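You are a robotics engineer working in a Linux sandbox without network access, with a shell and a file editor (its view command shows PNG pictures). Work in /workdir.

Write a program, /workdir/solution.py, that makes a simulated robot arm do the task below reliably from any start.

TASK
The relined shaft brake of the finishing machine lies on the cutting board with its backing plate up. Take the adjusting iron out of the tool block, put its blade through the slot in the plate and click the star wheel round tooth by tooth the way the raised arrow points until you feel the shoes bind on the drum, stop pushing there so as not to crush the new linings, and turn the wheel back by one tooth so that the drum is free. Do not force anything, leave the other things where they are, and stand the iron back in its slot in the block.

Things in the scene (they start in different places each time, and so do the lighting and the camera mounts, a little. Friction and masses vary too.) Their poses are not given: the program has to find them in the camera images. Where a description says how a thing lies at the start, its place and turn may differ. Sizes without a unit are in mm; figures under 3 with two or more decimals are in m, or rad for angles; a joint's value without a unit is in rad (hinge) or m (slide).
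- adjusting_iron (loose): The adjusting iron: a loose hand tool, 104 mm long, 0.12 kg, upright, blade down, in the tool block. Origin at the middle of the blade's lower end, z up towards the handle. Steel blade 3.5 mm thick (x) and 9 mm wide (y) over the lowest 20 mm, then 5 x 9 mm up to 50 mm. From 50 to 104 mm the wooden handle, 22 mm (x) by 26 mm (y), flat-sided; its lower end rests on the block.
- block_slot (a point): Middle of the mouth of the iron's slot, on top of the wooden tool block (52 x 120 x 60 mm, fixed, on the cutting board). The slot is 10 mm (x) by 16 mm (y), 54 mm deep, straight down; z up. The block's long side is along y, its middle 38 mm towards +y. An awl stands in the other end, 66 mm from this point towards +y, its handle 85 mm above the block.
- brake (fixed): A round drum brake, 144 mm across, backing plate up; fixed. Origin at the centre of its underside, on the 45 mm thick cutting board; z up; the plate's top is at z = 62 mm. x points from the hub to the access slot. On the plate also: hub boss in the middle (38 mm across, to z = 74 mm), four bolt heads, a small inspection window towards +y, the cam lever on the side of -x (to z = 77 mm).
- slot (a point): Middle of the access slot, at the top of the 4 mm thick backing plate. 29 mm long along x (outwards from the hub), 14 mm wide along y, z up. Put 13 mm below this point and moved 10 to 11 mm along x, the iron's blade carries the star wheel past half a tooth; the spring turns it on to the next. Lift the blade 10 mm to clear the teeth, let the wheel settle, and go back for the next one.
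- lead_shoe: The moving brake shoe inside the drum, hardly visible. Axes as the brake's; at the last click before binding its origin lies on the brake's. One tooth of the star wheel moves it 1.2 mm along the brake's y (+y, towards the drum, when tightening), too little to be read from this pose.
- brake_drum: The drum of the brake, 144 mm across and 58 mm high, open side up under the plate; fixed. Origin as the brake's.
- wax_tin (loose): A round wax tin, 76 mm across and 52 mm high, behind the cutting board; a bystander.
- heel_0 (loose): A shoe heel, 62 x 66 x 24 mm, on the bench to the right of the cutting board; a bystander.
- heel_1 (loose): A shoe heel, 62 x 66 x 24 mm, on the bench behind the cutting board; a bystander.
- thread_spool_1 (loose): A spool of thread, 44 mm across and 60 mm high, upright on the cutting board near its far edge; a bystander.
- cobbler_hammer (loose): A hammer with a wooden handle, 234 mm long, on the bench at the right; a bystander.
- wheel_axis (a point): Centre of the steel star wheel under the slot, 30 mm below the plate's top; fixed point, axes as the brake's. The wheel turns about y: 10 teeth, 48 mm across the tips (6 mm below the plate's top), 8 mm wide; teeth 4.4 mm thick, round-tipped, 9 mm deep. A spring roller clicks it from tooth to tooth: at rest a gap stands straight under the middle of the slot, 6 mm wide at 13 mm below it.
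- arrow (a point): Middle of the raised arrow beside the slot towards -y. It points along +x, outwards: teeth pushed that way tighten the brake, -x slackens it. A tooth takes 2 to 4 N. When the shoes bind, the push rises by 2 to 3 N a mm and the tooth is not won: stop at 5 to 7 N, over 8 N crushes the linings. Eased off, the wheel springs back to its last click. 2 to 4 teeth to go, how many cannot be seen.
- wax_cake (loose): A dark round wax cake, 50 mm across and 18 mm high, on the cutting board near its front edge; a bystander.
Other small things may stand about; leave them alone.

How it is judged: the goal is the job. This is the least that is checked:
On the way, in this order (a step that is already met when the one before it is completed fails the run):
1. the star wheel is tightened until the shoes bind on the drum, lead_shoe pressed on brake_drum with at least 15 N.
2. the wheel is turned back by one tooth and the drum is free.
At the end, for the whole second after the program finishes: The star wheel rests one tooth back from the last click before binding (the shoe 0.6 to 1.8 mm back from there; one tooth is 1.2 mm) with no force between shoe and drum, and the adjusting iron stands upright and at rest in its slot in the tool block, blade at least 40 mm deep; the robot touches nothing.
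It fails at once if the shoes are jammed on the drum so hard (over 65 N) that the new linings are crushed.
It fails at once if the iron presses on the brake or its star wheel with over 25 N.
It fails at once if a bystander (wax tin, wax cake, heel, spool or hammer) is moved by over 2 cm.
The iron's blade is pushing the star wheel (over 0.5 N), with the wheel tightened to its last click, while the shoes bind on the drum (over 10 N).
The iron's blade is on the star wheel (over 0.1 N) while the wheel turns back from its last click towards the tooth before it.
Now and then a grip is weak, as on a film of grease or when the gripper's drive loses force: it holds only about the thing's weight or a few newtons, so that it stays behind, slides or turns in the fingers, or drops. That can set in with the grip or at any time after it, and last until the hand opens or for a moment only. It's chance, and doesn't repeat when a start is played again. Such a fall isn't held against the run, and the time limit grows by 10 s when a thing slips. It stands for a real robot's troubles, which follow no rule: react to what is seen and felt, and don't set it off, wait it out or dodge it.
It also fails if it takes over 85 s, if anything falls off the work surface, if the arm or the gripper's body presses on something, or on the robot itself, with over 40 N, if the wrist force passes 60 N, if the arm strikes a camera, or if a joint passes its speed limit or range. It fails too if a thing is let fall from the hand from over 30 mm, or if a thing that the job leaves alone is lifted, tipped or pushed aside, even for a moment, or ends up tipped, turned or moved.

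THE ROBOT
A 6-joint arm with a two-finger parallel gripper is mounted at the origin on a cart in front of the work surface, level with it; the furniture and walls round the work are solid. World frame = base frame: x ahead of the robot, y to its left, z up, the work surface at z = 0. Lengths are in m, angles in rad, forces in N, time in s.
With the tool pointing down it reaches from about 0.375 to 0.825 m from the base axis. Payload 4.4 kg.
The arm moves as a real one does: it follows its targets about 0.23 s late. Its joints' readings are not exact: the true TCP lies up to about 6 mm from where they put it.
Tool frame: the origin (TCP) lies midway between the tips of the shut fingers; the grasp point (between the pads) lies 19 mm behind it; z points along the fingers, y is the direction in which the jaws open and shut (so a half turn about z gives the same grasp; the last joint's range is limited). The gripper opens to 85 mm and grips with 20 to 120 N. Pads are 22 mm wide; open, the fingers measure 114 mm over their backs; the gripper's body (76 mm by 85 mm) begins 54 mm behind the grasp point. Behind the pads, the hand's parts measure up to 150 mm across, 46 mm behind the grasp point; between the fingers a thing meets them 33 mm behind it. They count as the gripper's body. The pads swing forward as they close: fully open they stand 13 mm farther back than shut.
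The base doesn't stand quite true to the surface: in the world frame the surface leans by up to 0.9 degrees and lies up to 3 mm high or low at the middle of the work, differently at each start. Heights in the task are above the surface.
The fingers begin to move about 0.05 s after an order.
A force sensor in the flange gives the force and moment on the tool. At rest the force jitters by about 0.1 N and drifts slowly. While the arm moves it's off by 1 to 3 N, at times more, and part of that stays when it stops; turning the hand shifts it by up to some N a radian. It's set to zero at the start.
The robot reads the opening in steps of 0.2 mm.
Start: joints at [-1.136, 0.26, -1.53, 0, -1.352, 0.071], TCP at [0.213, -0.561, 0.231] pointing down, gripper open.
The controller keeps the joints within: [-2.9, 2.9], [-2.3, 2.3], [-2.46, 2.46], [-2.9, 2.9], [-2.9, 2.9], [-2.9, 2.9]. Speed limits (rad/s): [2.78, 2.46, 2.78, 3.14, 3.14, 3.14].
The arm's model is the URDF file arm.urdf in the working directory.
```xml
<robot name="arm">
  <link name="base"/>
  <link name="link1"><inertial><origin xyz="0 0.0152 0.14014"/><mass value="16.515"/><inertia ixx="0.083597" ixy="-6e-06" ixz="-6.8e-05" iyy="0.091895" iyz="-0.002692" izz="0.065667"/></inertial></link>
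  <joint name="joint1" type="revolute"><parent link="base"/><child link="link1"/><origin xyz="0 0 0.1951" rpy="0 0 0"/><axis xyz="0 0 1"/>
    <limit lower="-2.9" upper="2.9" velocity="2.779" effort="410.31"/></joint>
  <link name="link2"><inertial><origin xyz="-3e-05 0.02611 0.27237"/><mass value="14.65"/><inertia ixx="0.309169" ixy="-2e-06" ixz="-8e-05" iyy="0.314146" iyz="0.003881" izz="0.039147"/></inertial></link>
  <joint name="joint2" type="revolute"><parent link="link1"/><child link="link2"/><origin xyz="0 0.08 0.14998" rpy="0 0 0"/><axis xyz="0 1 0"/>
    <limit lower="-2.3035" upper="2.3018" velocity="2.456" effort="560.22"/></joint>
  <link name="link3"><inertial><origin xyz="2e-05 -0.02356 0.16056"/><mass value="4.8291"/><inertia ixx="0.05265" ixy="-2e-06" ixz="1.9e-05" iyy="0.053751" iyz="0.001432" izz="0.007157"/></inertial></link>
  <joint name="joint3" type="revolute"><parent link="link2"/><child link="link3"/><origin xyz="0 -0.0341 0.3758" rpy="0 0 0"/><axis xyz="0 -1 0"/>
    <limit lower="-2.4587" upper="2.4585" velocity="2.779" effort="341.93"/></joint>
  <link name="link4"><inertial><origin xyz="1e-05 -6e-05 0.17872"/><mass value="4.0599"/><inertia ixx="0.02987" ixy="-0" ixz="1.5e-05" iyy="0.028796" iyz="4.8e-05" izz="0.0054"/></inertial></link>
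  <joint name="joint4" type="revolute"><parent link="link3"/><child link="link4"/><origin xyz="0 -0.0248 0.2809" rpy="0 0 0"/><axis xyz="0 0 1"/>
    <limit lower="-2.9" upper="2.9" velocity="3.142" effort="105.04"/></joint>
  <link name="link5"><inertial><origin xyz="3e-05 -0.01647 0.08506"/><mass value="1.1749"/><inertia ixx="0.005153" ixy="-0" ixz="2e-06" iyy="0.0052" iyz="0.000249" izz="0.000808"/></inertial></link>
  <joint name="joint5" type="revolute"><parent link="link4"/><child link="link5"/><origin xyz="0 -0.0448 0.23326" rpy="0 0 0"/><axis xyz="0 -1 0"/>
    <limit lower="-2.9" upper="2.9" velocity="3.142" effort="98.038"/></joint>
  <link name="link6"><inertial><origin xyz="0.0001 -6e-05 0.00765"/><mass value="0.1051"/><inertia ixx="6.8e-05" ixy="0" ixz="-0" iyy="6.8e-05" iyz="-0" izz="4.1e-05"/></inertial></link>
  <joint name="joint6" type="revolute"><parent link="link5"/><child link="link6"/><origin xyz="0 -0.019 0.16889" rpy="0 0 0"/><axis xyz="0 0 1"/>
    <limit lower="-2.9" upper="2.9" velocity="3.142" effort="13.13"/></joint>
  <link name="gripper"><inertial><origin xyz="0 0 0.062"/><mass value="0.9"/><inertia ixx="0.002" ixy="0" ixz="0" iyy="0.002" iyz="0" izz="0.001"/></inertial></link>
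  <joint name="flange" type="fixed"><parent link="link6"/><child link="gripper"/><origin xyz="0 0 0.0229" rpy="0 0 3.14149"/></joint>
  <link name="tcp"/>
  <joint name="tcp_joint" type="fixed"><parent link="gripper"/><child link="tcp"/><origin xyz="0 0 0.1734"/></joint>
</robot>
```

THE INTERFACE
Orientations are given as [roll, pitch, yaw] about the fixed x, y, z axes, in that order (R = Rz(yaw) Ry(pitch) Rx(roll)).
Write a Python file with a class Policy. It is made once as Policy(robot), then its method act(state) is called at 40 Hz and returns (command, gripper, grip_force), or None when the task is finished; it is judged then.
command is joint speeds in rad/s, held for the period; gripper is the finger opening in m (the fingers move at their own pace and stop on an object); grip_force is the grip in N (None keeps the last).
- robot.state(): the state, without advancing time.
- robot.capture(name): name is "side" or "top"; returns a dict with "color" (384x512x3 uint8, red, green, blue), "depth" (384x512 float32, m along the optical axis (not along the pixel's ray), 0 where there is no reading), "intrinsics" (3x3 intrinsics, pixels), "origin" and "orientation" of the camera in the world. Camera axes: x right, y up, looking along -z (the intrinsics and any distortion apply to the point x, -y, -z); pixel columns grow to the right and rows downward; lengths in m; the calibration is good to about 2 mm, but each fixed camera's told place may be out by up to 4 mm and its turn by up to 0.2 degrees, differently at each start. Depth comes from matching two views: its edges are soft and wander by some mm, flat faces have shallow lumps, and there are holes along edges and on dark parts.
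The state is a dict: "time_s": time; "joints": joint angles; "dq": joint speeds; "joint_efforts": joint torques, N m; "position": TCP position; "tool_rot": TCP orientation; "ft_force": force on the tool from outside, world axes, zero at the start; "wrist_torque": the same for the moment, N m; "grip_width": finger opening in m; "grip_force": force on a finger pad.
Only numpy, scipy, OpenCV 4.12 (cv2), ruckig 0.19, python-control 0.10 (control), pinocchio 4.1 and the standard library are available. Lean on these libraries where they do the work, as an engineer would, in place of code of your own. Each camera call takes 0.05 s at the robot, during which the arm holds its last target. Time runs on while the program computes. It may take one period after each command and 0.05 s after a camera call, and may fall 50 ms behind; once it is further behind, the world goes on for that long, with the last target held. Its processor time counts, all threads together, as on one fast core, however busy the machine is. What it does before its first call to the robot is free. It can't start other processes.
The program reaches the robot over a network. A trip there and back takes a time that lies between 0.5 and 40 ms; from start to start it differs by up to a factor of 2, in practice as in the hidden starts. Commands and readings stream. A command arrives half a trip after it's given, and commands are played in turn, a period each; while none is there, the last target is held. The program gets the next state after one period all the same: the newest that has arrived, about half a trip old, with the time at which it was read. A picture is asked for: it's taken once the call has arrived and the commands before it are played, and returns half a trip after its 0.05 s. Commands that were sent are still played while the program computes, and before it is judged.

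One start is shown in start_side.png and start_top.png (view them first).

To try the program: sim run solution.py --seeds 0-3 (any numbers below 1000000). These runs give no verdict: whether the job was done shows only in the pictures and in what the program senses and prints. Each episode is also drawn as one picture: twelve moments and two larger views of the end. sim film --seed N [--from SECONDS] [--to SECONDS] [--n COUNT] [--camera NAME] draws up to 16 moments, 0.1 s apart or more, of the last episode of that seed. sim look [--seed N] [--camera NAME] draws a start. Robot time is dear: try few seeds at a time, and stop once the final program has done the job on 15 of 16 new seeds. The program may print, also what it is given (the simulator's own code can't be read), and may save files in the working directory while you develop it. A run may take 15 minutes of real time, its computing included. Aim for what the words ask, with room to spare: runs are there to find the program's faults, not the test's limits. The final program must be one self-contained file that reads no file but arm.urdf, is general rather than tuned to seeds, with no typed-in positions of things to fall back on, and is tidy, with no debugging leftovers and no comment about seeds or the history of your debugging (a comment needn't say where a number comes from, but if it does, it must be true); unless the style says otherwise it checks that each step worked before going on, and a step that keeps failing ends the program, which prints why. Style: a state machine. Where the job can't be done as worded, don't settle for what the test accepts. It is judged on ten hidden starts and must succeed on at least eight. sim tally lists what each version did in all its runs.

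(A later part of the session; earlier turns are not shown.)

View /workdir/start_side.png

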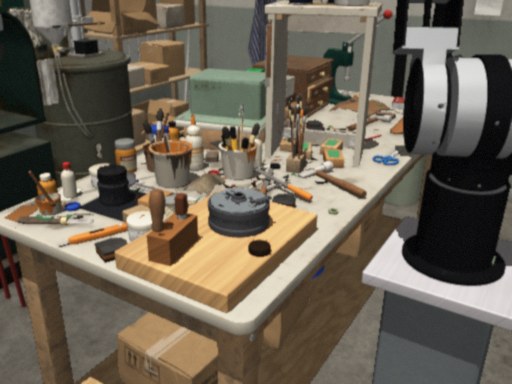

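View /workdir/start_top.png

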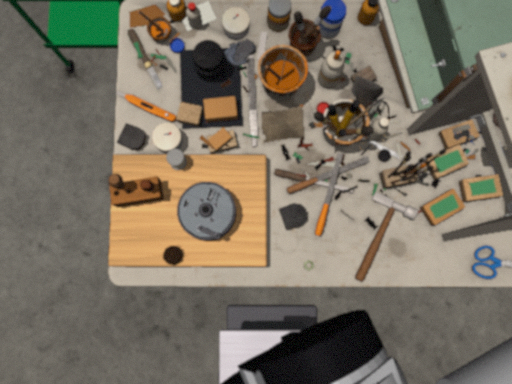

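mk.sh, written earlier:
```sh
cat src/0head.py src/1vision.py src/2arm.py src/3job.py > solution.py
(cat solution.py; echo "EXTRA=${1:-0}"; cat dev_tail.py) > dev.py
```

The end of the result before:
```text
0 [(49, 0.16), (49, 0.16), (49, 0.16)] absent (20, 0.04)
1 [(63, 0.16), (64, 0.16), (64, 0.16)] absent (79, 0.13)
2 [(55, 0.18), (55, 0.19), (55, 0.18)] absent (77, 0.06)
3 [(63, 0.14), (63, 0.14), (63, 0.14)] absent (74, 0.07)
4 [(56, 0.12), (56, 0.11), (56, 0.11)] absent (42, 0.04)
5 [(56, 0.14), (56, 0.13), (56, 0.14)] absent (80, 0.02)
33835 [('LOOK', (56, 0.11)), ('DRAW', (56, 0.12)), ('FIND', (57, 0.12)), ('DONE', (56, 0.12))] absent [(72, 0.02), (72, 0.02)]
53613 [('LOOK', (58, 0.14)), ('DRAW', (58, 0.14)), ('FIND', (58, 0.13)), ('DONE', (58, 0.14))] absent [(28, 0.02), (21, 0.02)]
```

```bash
cd /workdir; sed -i 's/np.arange(-45, 56)/np.arange(-45, 62)/; s/contrast.max() > 0.07/contrast.max() > 0.06/' src/1vision.py; sed -i 's/> 0.07 else/> 0.06 else/' v6.py; sh mk.sh 0; sim run dev.py --seeds 6-11 | grep -v drawn
```

```text
seed 6: ran (41.63 s, 0.12 s of it while the program computed)
  peaks (forces smoothed over 0.04 s; joint_speed as a share of its limit): {'wrist_N': 10.88, 'joint_speed': 0.44}
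  printed:
    LOOK@0.0 APPROA@0.4 GRASP@3.4 DRAW@7.4 [weak=True 7.40 20.3] [weak=False 8.05 79.7] FIND_P@11.0 ENTER_@15.3 MEASUR@18.1 ENGAGE@22.2 ENGAGE: the iron moved in the fingers; trying again.
    RECOVE@23.2 REGRIP@23.6 [weak=True 25.48 0.0] [weak=False 26.15 79.3] REGRIP: the fresh grip does not hold; trying again.
    RECOVE@27.4 REGRIP@27.8 [weak=True 29.75 0.0] [weak=False 30.43 79.5] REGRIP: the fresh grip does not hold; trying again.
    RECOVE@31.7 REGRIP@32.0 [weak=True 34.02 0.0] [weak=False 34.70 78.4] REGRIP: the fresh grip does not hold; trying again.
    RECOVE@36.0 REGRIP@36.3 [weak=True 38.29 0.0] Giving up in REGRIP: the fresh grip does not hold.
    FAILED@40.2 
    key 87574 clicks 0 bind 0 slot err [-1.2  1.  -0.6] yaws [-13.   8.] sight [2, 1, 1, -26, 0, -36, -1, -36, 0, -36, 0] 
     {'LOOK': 0, 'APPROA': 0, 'GRASP': 11.9, 'DRAW': 7.7, 'FIND_P': 2.2, 'ENTER_': 13.4, 'MEASUR': 6.2, 'ENGAGE': 0.7, 'RECOVE': 1.0, 'REGRIP': 4.4, 'FAILED': 1.3}
seed 7: ran (58.28 s, 0.12 s of it while the program computed)
  peaks (forces smoothed over 0.04 s; joint_speed as a share of its limit): {'wrist_N': 22.73, 'joint_speed': 0.45}
  printed:
    LOOK@0.0 APPROA@0.4 GRASP@3.5 DRAW@7.6 [weak=True 7.57 19.7] [weak=False 8.21 78.8] FIND_P@11.1 ENTER_@15.8 MEASUR@20.5 ENGAGE@24.3 TIGHTE@26.5 ENGAGE@30.8 TIGHTE@33.6 ENGAGE@37.8 TIGHTE@40.6 BACK_O@43.2 WITHDR@46.1 STOW@49.4 RELEAS@55.2 Done: the shoes bound after 2 clicks; the wheel is one tooth back from there.
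    DONE@56.7 
    key 15000 clicks 2 bind 5.62 slot err [-1.9  3.1 -1.4] yaws [-1. 22.] sight [1, 1, 1, 1, 1, 1, 2, 1, -1] 
     {'LOOK': 0, 'APPROA': 0, 'GRASP': 16.5, 'DRAW': 9.1, 'FIND_P': 4.0, 'ENTER_': 12.1, 'MEASUR': 4.9, 'ENGAGE': 1.3, 'TIGHTE': 6.0, 'BACK_O': 6.0, 'WITHDR': 2.7, 'STOW': 1.6, 'RELEAS': 28.9, 'DONE': 0.9}
seed 8: ran (55.04 s, 0.1 s of it while the program computed)
  peaks (forces smoothed over 0.04 s; joint_speed as a share of its limit): {'wrist_N': 18.53, 'joint_speed': 0.43}
  printed:
    LOOK@0.0 APPROA@0.4 GRASP@3.5 DRAW@6.9 [weak=True 6.89 19.4] [weak=False 7.54 80.7] FIND_P@10.2 ENTER_@14.3 MEASUR@17.1 ENGAGE@21.3 TIGHTE@23.6 ENGAGE@27.9 TIGHTE@30.6 ENGAGE@34.9 TIGHTE@37.6 BACK_O@40.2 WITHDR@43.2 STOW@46.2 RELEAS@52.0 Done: the shoes bound after 2 clicks; the wheel is one tooth back from there.
    DONE@53.5 
    key 12070 clicks 2 bind 5.66 slot err [-0.3  0.3  0.1] yaws [-2. -6.] sight [3, 0, 1, 1, 1, 1, 1, 0, 0] 
     {'LOOK': 0, 'APPROA': 0, 'GRASP': 10.8, 'DRAW': 10.7, 'FIND_P': 4.0, 'ENTER_': 13.3, 'MEASUR': 5.6, 'ENGAGE': 1.5, 'TIGHTE': 6.3, 'BACK_O': 6.2, 'WITHDR': 2.1, 'STOW': 1.5, 'RELEAS': 27.0, 'DONE': 1.9}
seed 9: ran (69.7 s, 0.07 s of it while the program computed)
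  peaks (forces smoothed over 0.04 s; joint_speed as a share of its limit): {'wrist_N': 18.39, 'joint_speed': 0.43}
  printed:
    LOOK@0.0 APPROA@0.4 GRASP@3.5 DRAW@7.7 [weak=True 7.70 19.7] [weak=False 8.35 80.4] FIND_P@11.3 ENTER_@15.3 MEASUR@18.1 ENGAGE@22.1 TIGHTE@24.4 ENGAGE@28.6 TIGHTE@31.4 ENGAGE@35.6 TIGHTE@38.4 ENGAGE@42.6 TIGHTE@45.3 ENGAGE@49.5 TIGHTE@52.2 BACK_O@54.9 WITHDR@57.8 STOW@60.8 RELEAS@66.7 Done: the shoes bound after 4 clicks; the wheel is one tooth back from there.
    DONE@68.2 
    key 55169 clicks 4 bind 5.98 slot err [-2.   1.7  0.6] yaws [-2. 24.] sight [3, 0, 1, 1, 1, 1, 1, 1, 1, 0, 0] 
     {'LOOK': 0, 'APPROA': 0, 'GRASP': 9.8, 'DRAW': 7.7, 'FIND_P': 3.6, 'ENTER_': 12.9, 'MEASUR': 5.1, 'ENGAGE': 1.7, 'TIGHTE': 7.3, 'BACK_O': 7.1, 'WITHDR': 2.2, 'STOW': 1.4, 'RELEAS': 25.8, 'DONE': 1.2}
seed 10: ran (80.58 s, 0.1 s of it while the program computed)
  peaks (forces smoothed over 0.04 s; joint_speed as a share of its limit): {'wrist_N': 15.58, 'joint_speed': 0.42}
  printed:
    LOOK@0.0 APPROA@0.4 GRASP@3.6 DRAW@7.8 [weak=True 7.76 20.2] [weak=False 8.40 79.3] FIND_P@11.3 FIND_PLATE: the iron moved in the fingers on its way to the brake; trying again.
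    RECOVE@13.2 REGRIP@13.5 [weak=True 18.62 0.0] REGRIP: the fresh grip does not hold; trying again.
    RECOVE@19.9 REGRIP@20.2 [weak=False 20.34 18.6] [weak=True 21.14 0.0] [weak=False 21.82 79.5] FIND_P@22.5 ENTER_@25.4 MEASUR@28.1 ENGAGE@32.9 TIGHTE@35.1 ENGAGE@39.4 TIGHTE@42.2 ENGAGE@46.3 TIGHTE@49.1 ENGAGE@53.3 TIGHTE@56.0 ENGAGE@60.3 TIGHTE@63.0 BACK_O@65.5 WITHDR@68.4 STOW@71.8 RELEAS@77.5 Done: the shoes bound after 4 clicks; the wheel is one tooth back from there.
    DONE@79.1 
    key 18851 clicks 4 bind 5.33 slot err [ 1.6  1.5 -1.3] yaws [ 16. -20.] sight [2, 1, 9, 0, -8, 1, 0, 1, 1, 1, 1, 1, 1, 0, 0] 
     {'LOOK': 0, 'APPROA': 0, 'GRASP': 14.6, 'DRAW': 8.0, 'FIND_P': 3.3, 'RECOVE': 2.7, 'REGRIP': 9.9, 'ENTER_': 12.1, 'MEASUR': 5.5, 'ENGAGE': 3.1, 'TIGHTE': 5.7, 'BACK_O': 5.6, 'WITHDR': 2.7, 'STOW': 1.8, 'RELEAS': 22.3, 'DONE': 0.4}
seed 11: ran (62.47 s, 0.07 s of it while the program computed)
  peaks (forces smoothed over 0.04 s; joint_speed as a share of its limit): {'wrist_N': 23.64, 'joint_speed': 0.42}
  printed:
    LOOK@0.0 APPROA@0.4 GRASP@3.5 DRAW@7.6 [weak=True 7.57 19.8] [weak=False 8.22 80.6] FIND_P@10.5 ENTER_@14.5 MEASUR@17.3 ENGAGE@21.5 TIGHTE@23.8 ENGAGE@28.1 TIGHTE@30.8 ENGAGE@35.1 TIGHTE@37.8 ENGAGE@42.1 TIGHTE@44.9 BACK_O@47.5 WITHDR@50.4 STOW@53.6 RELEAS@59.5 Done: the shoes bound after 3 clicks; the wheel is one tooth back from there.
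    DONE@61.0 
    key 89127 clicks 3 bind 5.4 slot err [-1.3  1.5  1.2] yaws [ 4. 24.] sight [-3, 2, 2, 2, 1, 1, 1, 2, 2, 0] 
     {'LOOK': 0, 'APPROA': 0, 'GRASP': 8.5, 'DRAW': 13.0, 'FIND_P': 2.5, 'ENTER_': 11.8, 'MEASUR': 5.1, 'ENGAGE': 1.7, 'TIGHTE': 6.2, 'BACK_O': 6.1, 'WITHDR': 2.8, 'STOW': 1.3, 'RELEAS': 30.3, 'DONE': 0.3}
6 run
```

```bash
cd /workdir; cat > v7.py <<'E'
exec(open('solution.py').read())
import pickle,sys
import matplotlib; matplotlib.use('Agg'); import matplotlib.pyplot as plt
fig,AX=plt.subplots(len(sys.argv)-1,14,figsize=(24,4.3*(len(sys.argv)-1)),squeeze=False)
for ax,k in zip(AX,sys.argv[1:]):
    D=pickle.load(open(f'data/log{k}.pkl','rb'));S=[s for s in D['shots'] if s[1]=='side']
    for i,(a,b) in enumerate(list(zip(S[::2],S[1::2]))[:7]):
        v=View([a[2],b[2]]);o=a[3] if a[0] not in('LOOK','RELEASE') else D['block'][0]-.05*Z
        d=(o-v.origin)*[1,1,0];d/=np.linalg.norm(d);r=np.cross(d,Z);A,B=np.meshgrid(np.arange(-30,31),np.arange(-20,130))
        P=o+A[...,None]*MM*r+B[...,None]*MM*Z;ex=dict(origin='lower',extent=[-30,30,-20,130]);c=np.stack([v.sample(v.color[...,c],P) for c in range(3)],-1)
        ax[2*i].imshow((c/255)**.7,**ex);ax[2*i].set_title(a[0]);ax[2*i+1].imshow((c[...,0]-c[...,1])/(c[...,0]+c[...,1]+10),vmin=0,vmax=.3,**ex);ax[2*i+1].set_yticks([])
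plt.tight_layout();plt.savefig('pics/b.png',dpi=85)
E
python3 v7.py 87574 18851 89127; python3 pl.py 89127 block,5,10 slot,45,51 block,56,61; sed -i 's/max(a,-20)/max(a,-55)/' pl.py;python3 pl.py 89127 block,5,10 slot,45,51 block,56,61
```

View /workdir/pics/b.png

View /workdir/pics/a.png

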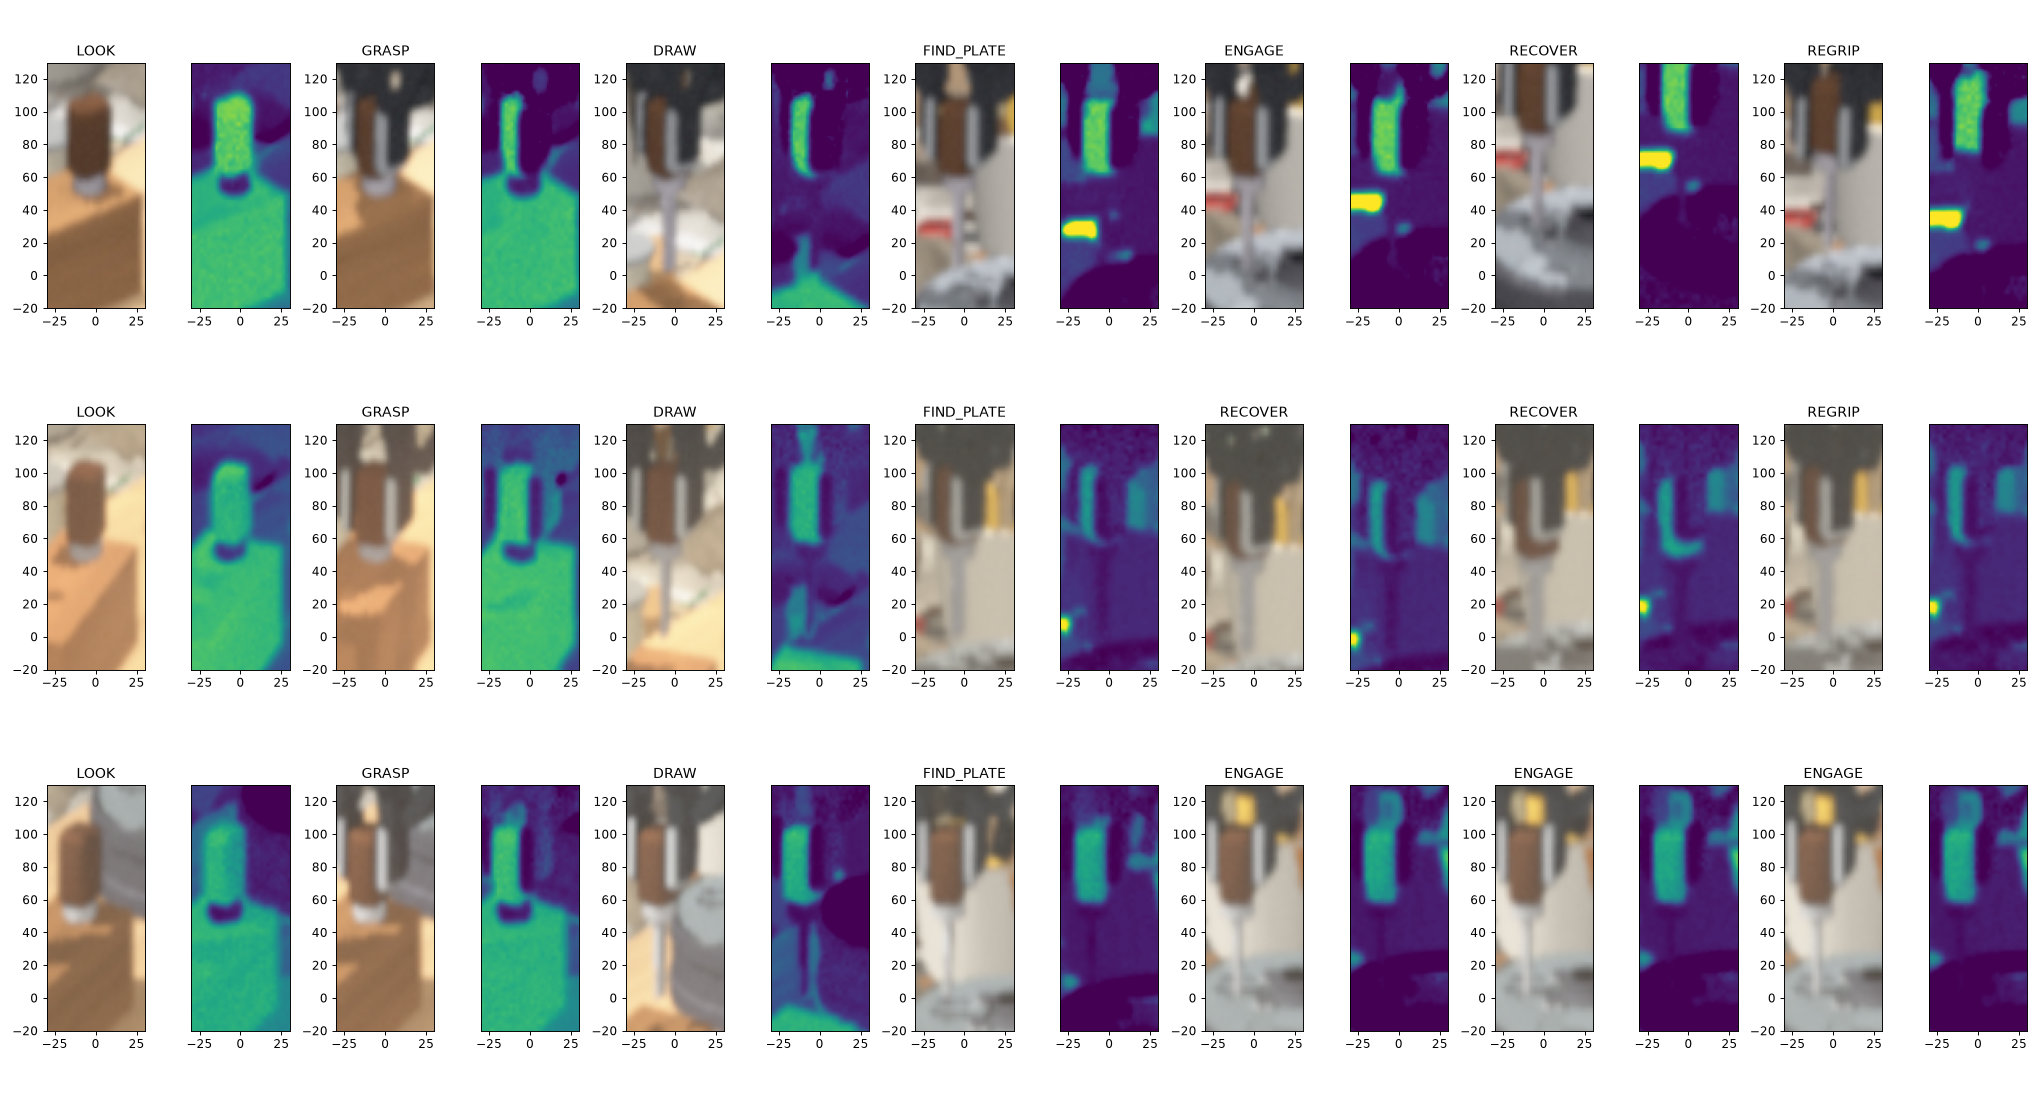

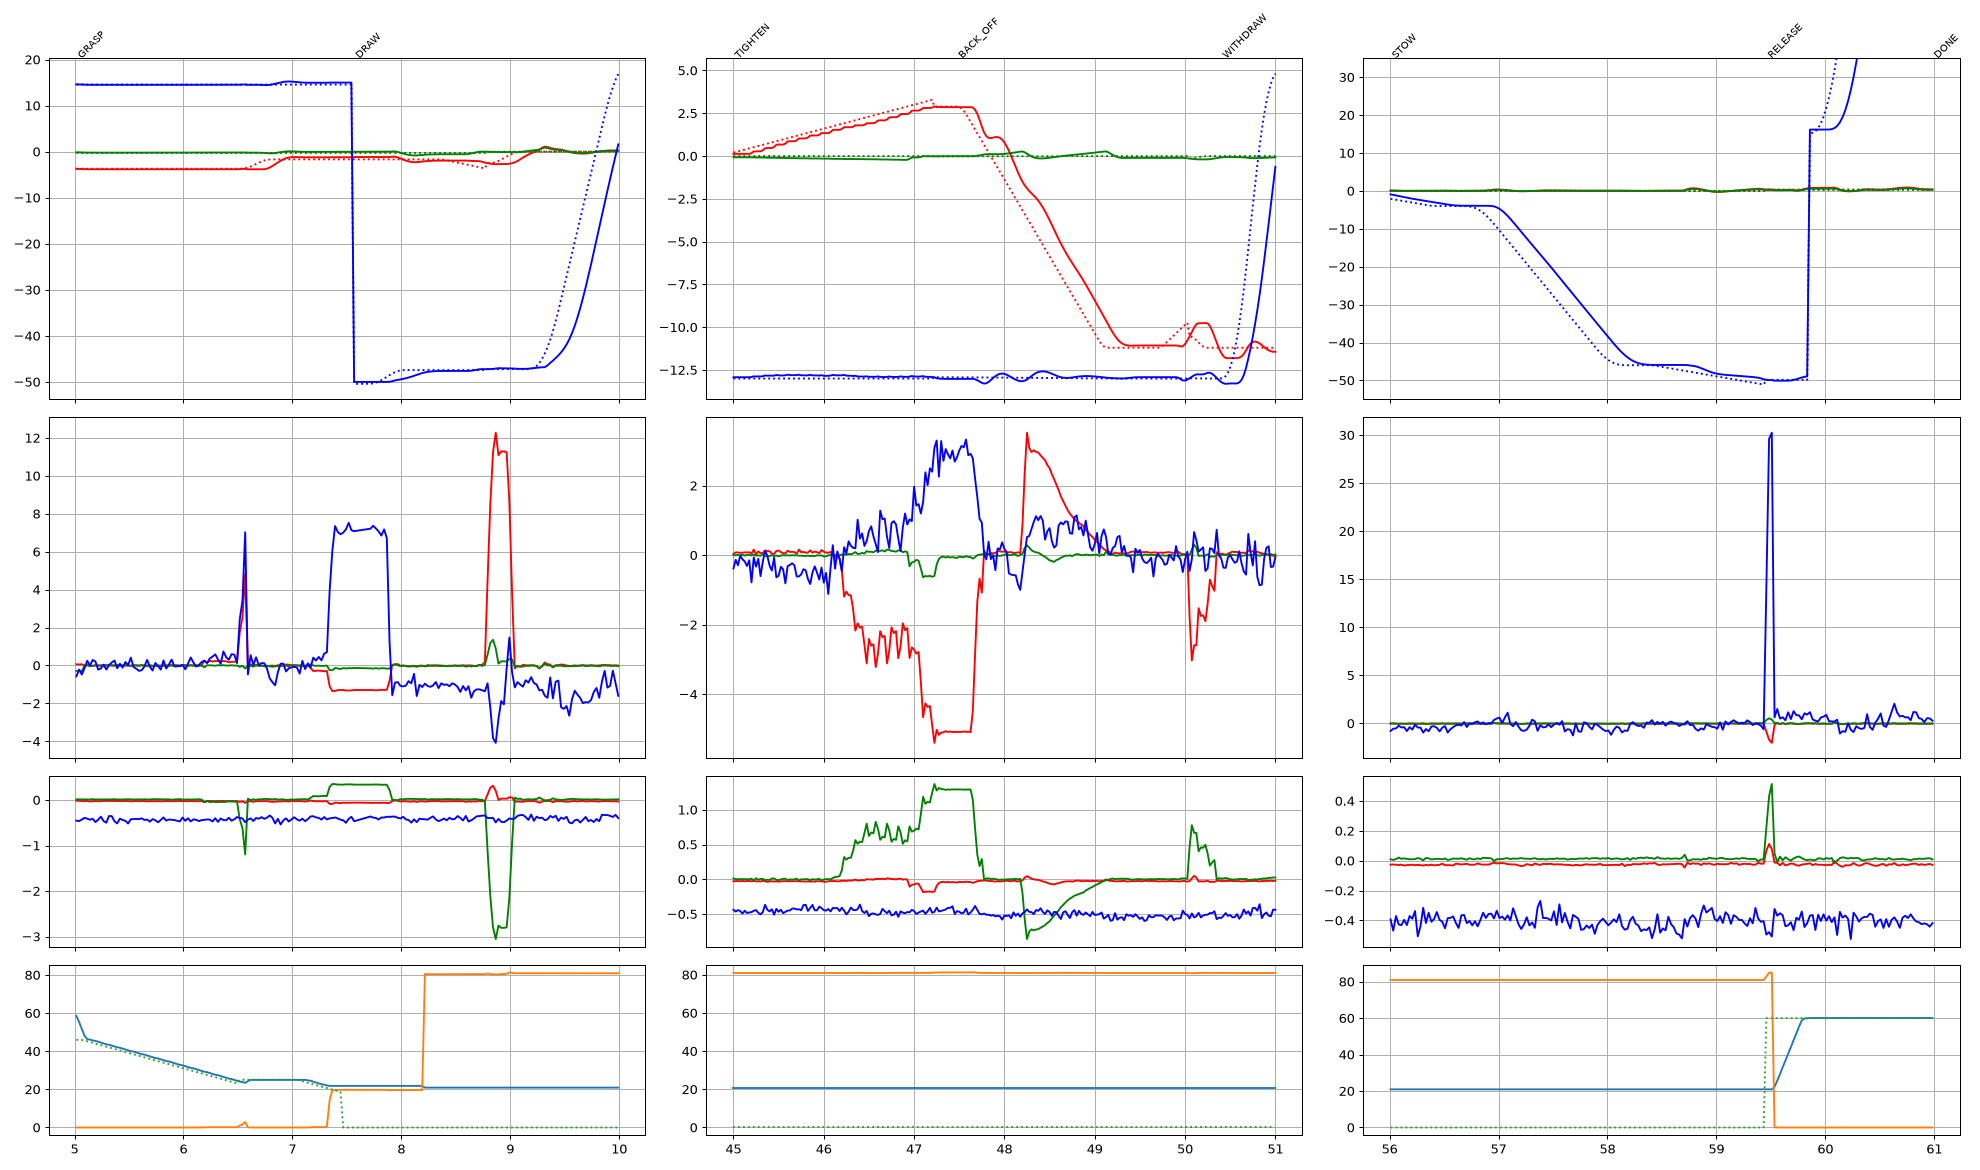

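```bash
cd /workdir; python3 - <<'E'
s=open('src/1vision.py').read()
a=s.index('    heights = BLADE_LENGTH')
s=s[:a]+'''    heights = BLADE_LENGTH + np.arange(-42, 76) * MM
    grid = tip + heights[:, None, None] * Z + np.arange(-26, 27)[:, None] * MM * sideways
    red, green = (view.sample(view.color[..., channel], grid) for channel in (0, 1))
    redness = np.minimum((red - green) / (red + green + 10), 0.22)
    # A finger may hide all but a strip of the wood, so its reddest strip counts.
    wood = ndimage.maximum_filter1d(ndimage.uniform_filter1d(redness, 4), 19)[:, 11:-11]
    metal = ndimage.uniform_filter1d(redness, 11)[:, 11:-11]
    rows = np.arange(7, len(heights) - 36)

    def band(image, low, high):
        return np.mean([image[rows + i] for i in range(low, high)], axis=0)

    handle = np.min([band(wood, low, low + 6) for low in range(0, 36, 6)], axis=0) - band(metal, -7, 0)
    edge = band(metal, 0, 5) - band(metal, -5, 0)
    best = np.unravel_index(np.argmax(handle + np.minimum(edge, handle)), handle.shape)
    return heights[rows[best[0]]] if handle[best] > 0.06 else None
'''
s=s.replace("world(BLOCK_MIDDLE_TO_SLOT)","world(BLOCK_MIDDLE_TO_SLOT - BLOCK_FIT_BIAS)")
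open('src/1vision.py','w').write(s)
h=open('src/0head.py').read()
h=h.replace("BRAKE_RADIUS =","BLOCK_FIT_BIAS = 1 * MM * Y  # mean error of the outline fit, found by touch\nBRAKE_RADIUS =").replace("GRASP_HEIGHT = 15","GRASP_HEIGHT = 19").replace("BIND_FORCE = 5.3","BIND_FORCE = 5.4").replace("TOUCH_SPEED =","GENTLE_SPEED = 3 * MM\nTOUCH_SPEED =")
open('src/0head.py','w').write(h)
s=open('src/3job.py').read()
s=s.replace('''reach, force):
        """Feel along a direction; returns the point of contact, or None."""
        met = yield from self.arm.move(self.arm.goal + reach * direction, TOUCH_SPEED,
                                       until=self.resisted(direction, force))''','''reach, force, gently=False):
        """Feel along a direction, gently if the contact is stiff; returns its point, or None."""
        met = yield from self.arm.move(self.arm.goal + reach * direction, GENTLE_SPEED if gently else TOUCH_SPEED,
                                       until=self.resisted(direction, force), creep=gently)''')
s=s.replace("2 * BLOCK_PLAY + 2 * MM, WALL_FORCE)","2 * BLOCK_PLAY + 2 * MM, WALL_FORCE, gently=True)")
s=s.replace("        yield from self.touch(-Z, 2 * MAX_SLIDE, TOUCH_FORCE)\n","        arm.hold_wrist(True)\n        yield from self.touch(-Z, 2 * MAX_SLIDE, TOUCH_FORCE, gently=True)\n").replace("until=self.bumped(6, 4), settle=0.15","until=self.bumped(6, 4), settle=0.25")
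open('src/3job.py','w').write(s)
s=open('v6.py').read().split('\n',1)[1]
open('v6.py','w').write('''exec(open('solution.py').read().replace("return heights[rows[best[0]]] if handle[best] > 0.06 else None","return f'{heights[rows[best[0]]]*1e3:.0f}/{handle[best]:.2f}'"))\n'''+s)
s=open('dev_tail.py').read().replace("st['grip_force']<40 and s.state.name!='GRASP'","st['grip_force']<16 and s.state.name not in('GRASP','REGRIP')");open('dev_tail.py','w').write(s)
E
sh mk.sh; python3 v6.py 33835 53613 87574 15000 12070 55169 18851 89127 | tr -d "'(),"
```

```text
0 [48/0.17 48/0.18 48/0.18] absent 20/0.03
1 [63/0.18 63/0.18 63/0.18] absent 60/0.04
2 [54/0.18 54/0.18 54/0.18] absent 71/0.08
3 [62/0.16 63/0.15 63/0.15] absent 54/0.06
4 [55/0.13 55/0.13 55/0.13] absent 42/0.03
5 [55/0.16 55/0.15 55/0.16] absent 79/0.03
33835 [LOOK 56/0.13 DRAW 56/0.14 FIND 57/0.13 DONE 56/0.13] absent [67/0.03 72/0.03]
53613 [LOOK 57/0.16 DRAW 57/0.15 FIND 59/0.13 DONE 58/0.15] absent [89/0.04 89/0.04]
87574 [LOOK 60/0.16 GRAS 60/0.15 DRAW 63/0.16 FIND 62/0.16 ENGA 62/0.15 RECO 88/0.15 REGR 76/0.16 RECO 46/0.07 REGR 75/0.15 RECO 47/0.07 REGR 72/0.15 RECO 47/0.07] absent [89/0.01 89/0.01]
15000 [LOOK 62/0.19 GRAS 62/0.17 DRAW 64/0.16 FIND 64/0.15 ENGA 65/0.15 ENGA 65/0.16 ENGA 64/0.16 WITH 65/0.15 WITH 64/0.14 RELE 62/0.18] absent [89/0.10 89/0.10]
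12070 [LOOK 57/0.14 GRAS 57/0.14 DRAW 58/0.13 FIND 59/0.12 ENGA 59/0.12 ENGA 59/0.12 ENGA 59/0.12 WITH 58/0.12 WITH 58/0.13 RELE 57/0.13] absent [75/0.06 75/0.06]
55169 [LOOK 46/0.14 GRAS 46/0.15 DRAW 47/0.14 FIND 48/0.12 ENGA 47/0.13 ENGA 47/0.13 ENGA 47/0.13 ENGA 47/0.13 ENGA 48/0.13 WITH 47/0.13 WITH 46/0.14 RELE 46/0.15] absent [89/0.01 68/0.01]
18851 [LOOK 56/0.13 GRAS 56/0.14 DRAW 58/0.13 FIND 60/0.08 RECO 51/0.09 RECO 49/0.11 REGR 58/0.09 FIND 58/0.09 ENGA 58/0.09 ENGA 58/0.09 ENGA 58/0.09 ENGA 58/0.09 ENGA 58/0.09 WITH 58/0.09 WITH 57/0.12 RELE 56/0.13] absent [15/0.00 18/0.00 15/0.00 19/0.00]
89127 [LOOK 57/0.15 GRAS 57/0.15 DRAW 58/0.13 FIND 59/0.12 ENGA 58/0.12 ENGA 58/0.12 ENGA 59/0.12 ENGA 58/0.12 WITH 59/0.12 WITH 58/0.14 RELE 57/0.15] absent [78/0.07 78/0.06]
```

```bash
cd /workdir; python3 - <<'E'
for f in('src/1vision.py','v6.py'):
    s=open(f).read().replace("handle[best] > 0.06","handle[best] > 0.075");open(f,'w').write(s)
h=open('src/0head.py').read()
h=h.replace("MAX_SLIDE =","HELD_SIGHT_BIAS = 1.5 * MM  # the ferrule reads this much higher in the air than in the block\nMAX_SLIDE =");open('src/0head.py','w').write(h)
s=open('src/3job.py').read()
s=s.replace("rise = self.sight_iron(self.arm.point)\n","rise = self.sight_iron(self.arm.point + HELD_SIGHT_BIAS * Z)\n");open('src/3job.py','w').write(s)
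E
cat > inj_tail.py <<'E'
_Q=Policy
class Policy(_Q):
    on=False;used=False
    def act(s,st):
        s.true=st
        if s.on and s.plan[4]: st=dict(st,grip_force=s.grip if st['grip_width']>.01 else st['grip_force'])
        return super().act(st)
    def inject(s,st,out):
        k=int(abs(s.shots[0][2]['origin'][0])*1e7)%100000;s.plan=name,dt,dur,F,grease=PLAN[k];t=st['time_s']
        if not s.used and s.last is s.state and s.state.name==name and t-s.t_in>=dt: s.on=s.used=True;s.t_on=t;s.wi=.0214;print(f'<<weak {t:.1f}>>',end=' ')
        if s.on and (t-s.t_on>dur or out[1]>.024): s.on=False;print(f'<<end {t:.1f} F={s.true["grip_force"]:.1f} w={s.wi*1e3:.2f}>>',end=' ')
        if s.on:
            s.wi+=np.clip((s.true['grip_force']-F)*1.2e-5,-1e-4,4e-5)
            return out[0],s.wi,20
        return out
E
cat > inj.sh <<'E'
sh mk.sh; (cat dev.py; echo "PLAN=$1"; cat inj_tail.py) > inj.py; sim run inj.py --seeds $2 | grep -v drawn
E
sh inj.sh "{87574:('DRAW',.1,99,.4,1),15000:('TIGHTEN',1.,99,.5,1),12070:('FIND_PLATE',1.2,99,1.,0),55169:('BACK_OFF',.3,99,.5,1),18851:('ENTER_SLOT',1,99,1.,1)}" 6-10
```

```text
seed 6: ran (81.26 s, 0.1 s of it while the program computed)
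  peaks (forces smoothed over 0.04 s; joint_speed as a share of its limit): {'wrist_N': 11.54, 'joint_speed': 0.44}
  printed:
    LOOK@0.0 APPROA@0.4 GRASP@3.4 DRAW@6.8 <<weak 6.9>> FIND_P@11.4 FIND_PLATE: the plate is not felt; trying again.
    RECOVE@17.1 REGRIP@17.4 <<end 17.9 F=0.0 w=20.99>> REGRIP: the fresh grip does not hold; trying again.
    RECOVE@19.8 [weak=True 19.80 0.0] RELEAS@20.1 [weak=False 20.05 0.0] GRASP@21.3 DRAW@27.0 FIND_P@30.0 ENTER_@34.3 MEASUR@37.0 ENGAGE@39.9 TIGHTE@42.1 ENGAGE@46.4 TIGHTE@49.2 ENGAGE@53.4 TIGHTE@56.1 ENGAGE@60.4 TIGHTE@63.1 BACK_O@65.8 WITHDR@68.7 STOW@71.8 RELEAS@78.2 Done: the shoes bound after 3 clicks; the wheel is one tooth back from there.
    DONE@79.7 
    key 87574 clicks 3 bind 5.72 slot err [-1.  -3.2 -0.1] yaws [-13.   8.] sight [2, None, None, None, 1, -1, 0, 0, 0, 0, 0, 0, 0, 0, 2] 
     {'LOOK': 0, 'APPROA': 0, 'GRASP': 11.9, 'DRAW': 12.1, 'FIND_P': 4.0, 'RECOVE': 0.7, 'REGRIP': 0.9, 'RELEAS': 7.7, 'ENTER_': 11.9, 'MEASUR': 4.7, 'ENGAGE': 1.5, 'TIGHTE': 6.2, 'BACK_O': 6.3, 'WITHDR': 1.8, 'STOW': 3.1, 'DONE': 0.6}
seed 7: ran (80.02 s, 0.13 s of it while the program computed)
  peaks (forces smoothed over 0.04 s; joint_speed as a share of its limit): {'wrist_N': 10.28, 'joint_speed': 0.45}
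  printed:
    LOOK@0.0 APPROA@0.4 GRASP@3.5 DRAW@7.5 FIND_P@11.6 ENTER_@16.3 MEASUR@19.1 ENGAGE@23.2 TIGHTE@25.5 <<weak 26.5>> TIGHTEN: the tooth neither gives way nor binds; trying again.
    RECOVE@30.5 REGRIP@30.7 <<end 33.2 F=0.0 w=23.57>> FIND_P@35.4 ENTER_@38.9 MEASUR@41.6 ENGAGE@45.5 TIGHTE@47.8 ENGAGE@52.0 TIGHTE@54.8 ENGAGE@59.1 TIGHTE@61.8 BACK_O@64.4 WITHDR@67.3 STOW@70.6 RELEAS@76.9 Done: the shoes bound after 2 clicks; the wheel is one tooth back from there.
    DONE@78.5 
    key 15000 clicks 2 bind 5.49 slot err [-1.9  2.1 -1.4] yaws [-1. 22.] sight [1, -1, 1, 1, -1, 3, 2, 1, 1, 1, 1, -1, 0] 
     {'LOOK': 0, 'APPROA': 0, 'GRASP': 9.0, 'DRAW': 5.9, 'FIND_P': 3.9, 'ENTER_': 12.2, 'MEASUR': 5.4, 'ENGAGE': 1.9, 'TIGHTE': 6.2, 'RECOVE': 1.0, 'REGRIP': 5.6, 'BACK_O': 6.0, 'WITHDR': 2.3, 'STOW': 1.4, 'RELEAS': 13.5, 'DONE': 0.7}
seed 8: ran (64.25 s, 0.12 s of it while the program computed)
  peaks (forces smoothed over 0.04 s; joint_speed as a share of its limit): {'wrist_N': 10.31, 'joint_speed': 0.43}
  printed:
    LOOK@0.0 APPROA@0.4 GRASP@3.5 DRAW@6.9 FIND_P@10.7 <<weak 11.9>> FIND_PLATE: the iron moved in the fingers on its way to the brake; trying again.
    RECOVE@12.1 [weak=True 12.18 14.9] REGRIP@12.4 [weak=False 12.38 0.8] <<end 12.9 F=1.6 w=21.95>> REGRIP: the fresh grip does not hold; trying again.
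    RECOVE@15.2 REGRIP@15.5 FIND_P@19.5 ENTER_@22.5 MEASUR@25.3 ENGAGE@29.4 TIGHTE@31.6 ENGAGE@35.9 TIGHTE@38.6 ENGAGE@42.9 TIGHTE@45.7 BACK_O@48.4 WITHDR@51.3 STOW@54.3 RELEAS@61.2 Done: the shoes bound after 2 clicks; the wheel is one tooth back from there.
    DONE@62.7 
    key 12070 clicks 2 bind 6.19 slot err [-1.   0.1 -1.4] yaws [-2. -6.] sight [4, -1, -20, 2, 1, 1, 2, 2, 2, 2, 1, 0] 
     {'LOOK': 0, 'APPROA': 0, 'GRASP': 10.5, 'DRAW': 10.5, 'FIND_P': 3.1, 'RECOVE': 1.8, 'REGRIP': 5.1, 'ENTER_': 12.0, 'MEASUR': 4.4, 'ENGAGE': 1.6, 'TIGHTE': 7.0, 'BACK_O': 6.8, 'WITHDR': 2.2, 'STOW': 1.8, 'RELEAS': 8.4, 'DONE': 1.5}
seed 9: stopped at 105.01 s: out of time (105.01 s)
  peaks (forces smoothed over 0.04 s; joint_speed as a share of its limit): {'wrist_N': 18.71, 'joint_speed': 0.43}
  printed:
    LOOK@0.0 APPROA@0.4 GRASP@3.5 DRAW@7.7 [weak=True 7.83 3.8] DRAW: the iron gives in the fingers; trying again.
    RECOVE@10.7 STOW@10.9 RELEAS@14.8 [weak=False 14.80 3.7] GRASP@16.3 DRAW@19.8 [weak=True 19.98 7.0] DRAW: the iron gives in the fingers; trying again.
    RECOVE@21.9 STOW@22.2 RELEAS@26.1 [weak=False 26.07 6.8] GRASP@27.6 DRAW@31.1 FIND_P@34.5 ENTER_@38.5 MEASUR@41.3 ENGAGE@45.1 TIGHTE@47.4 ENGAGE@51.7 TIGHTE@54.4 ENGAGE@58.7 TIGHTE@61.4 ENGAGE@65.7 TIGHTE@68.5 ENGAGE@72.6 TIGHTE@75.4 BACK_O@78.0 <<weak 78.3>> BACK_OFF: the wheel has not clicked back; trying again.
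    RECOVE@81.0 REGRIP@81.3 <<end 83.0 F=0.0 w=23.80>> FIND_P@85.0 ENTER_@86.8 MEASUR@89.5 ENGAGE@93.7 TIGHTE@96.0 BACK_O@98.7 WITHDR@101.6 STOW@104.6 
seed 10: ran (30.87 s)
  peaks (forces smoothed over 0.04 s; joint_speed as a share of its limit): {'wrist_N': 13.15, 'joint_speed': 0.42}
  printed:
    LOOK@0.0 APPROA@0.4 GRASP@3.6 DRAW@7.7 FIND_P@12.0 ENTER_@16.7 <<weak 17.7>> MEASUR@20.5 MEASURE_SLOT: the side of the slot is not felt; trying again.
    RECOVE@22.0 REGRIP@22.3 <<end 22.8 F=1.0 w=22.12>> REGRIP: the fresh grip does not hold; trying again.
    RECOVE@25.3 [weak=True 25.30 0.0] RELEAS@25.6 [weak=False 25.55 0.0] RELEASE: the iron is neither in the hand nor standing in the block; trying again.
    RELEASE: the iron is neither in the hand nor standing in the block; trying again.
    RELEASE: the iron is neither in the hand nor standing in the block; trying again.
    Giving up in RELEASE: the iron is neither in the hand nor standing in the block.
    FAILED@29.4 
    key 18851 clicks 0 bind 0 slot err [ 0.   0.  -1.5] yaws [ 16. -20.] sight [2, 0, 0, -13, None, None, None, None] 
     {'LOOK': 0, 'APPROA': 0, 'GRASP': 16.9, 'DRAW': 4.6, 'FIND_P': 3.4, 'ENTER_': 11.6, 'MEASUR': 3.5, 'RECOVE': 4.1, 'REGRIP': 4.0, 'RELEAS': 4.3, 'FAILED': 3.5}
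5 run
```

```bash
cd /workdir; sim film --seed 10 --from 17.5 --to 26 --n 12 --camera side; python3 v7.py 18851 12070 15000;python3 pl.py 18851 slot,16,26; ls -t pics | head -3
```

View /workdir/pics/b.png

View /workdir/pics/a.png

```text
picture: /workdir/pics/part_0_10.png
a.png
b.png
part_0_10.png
```

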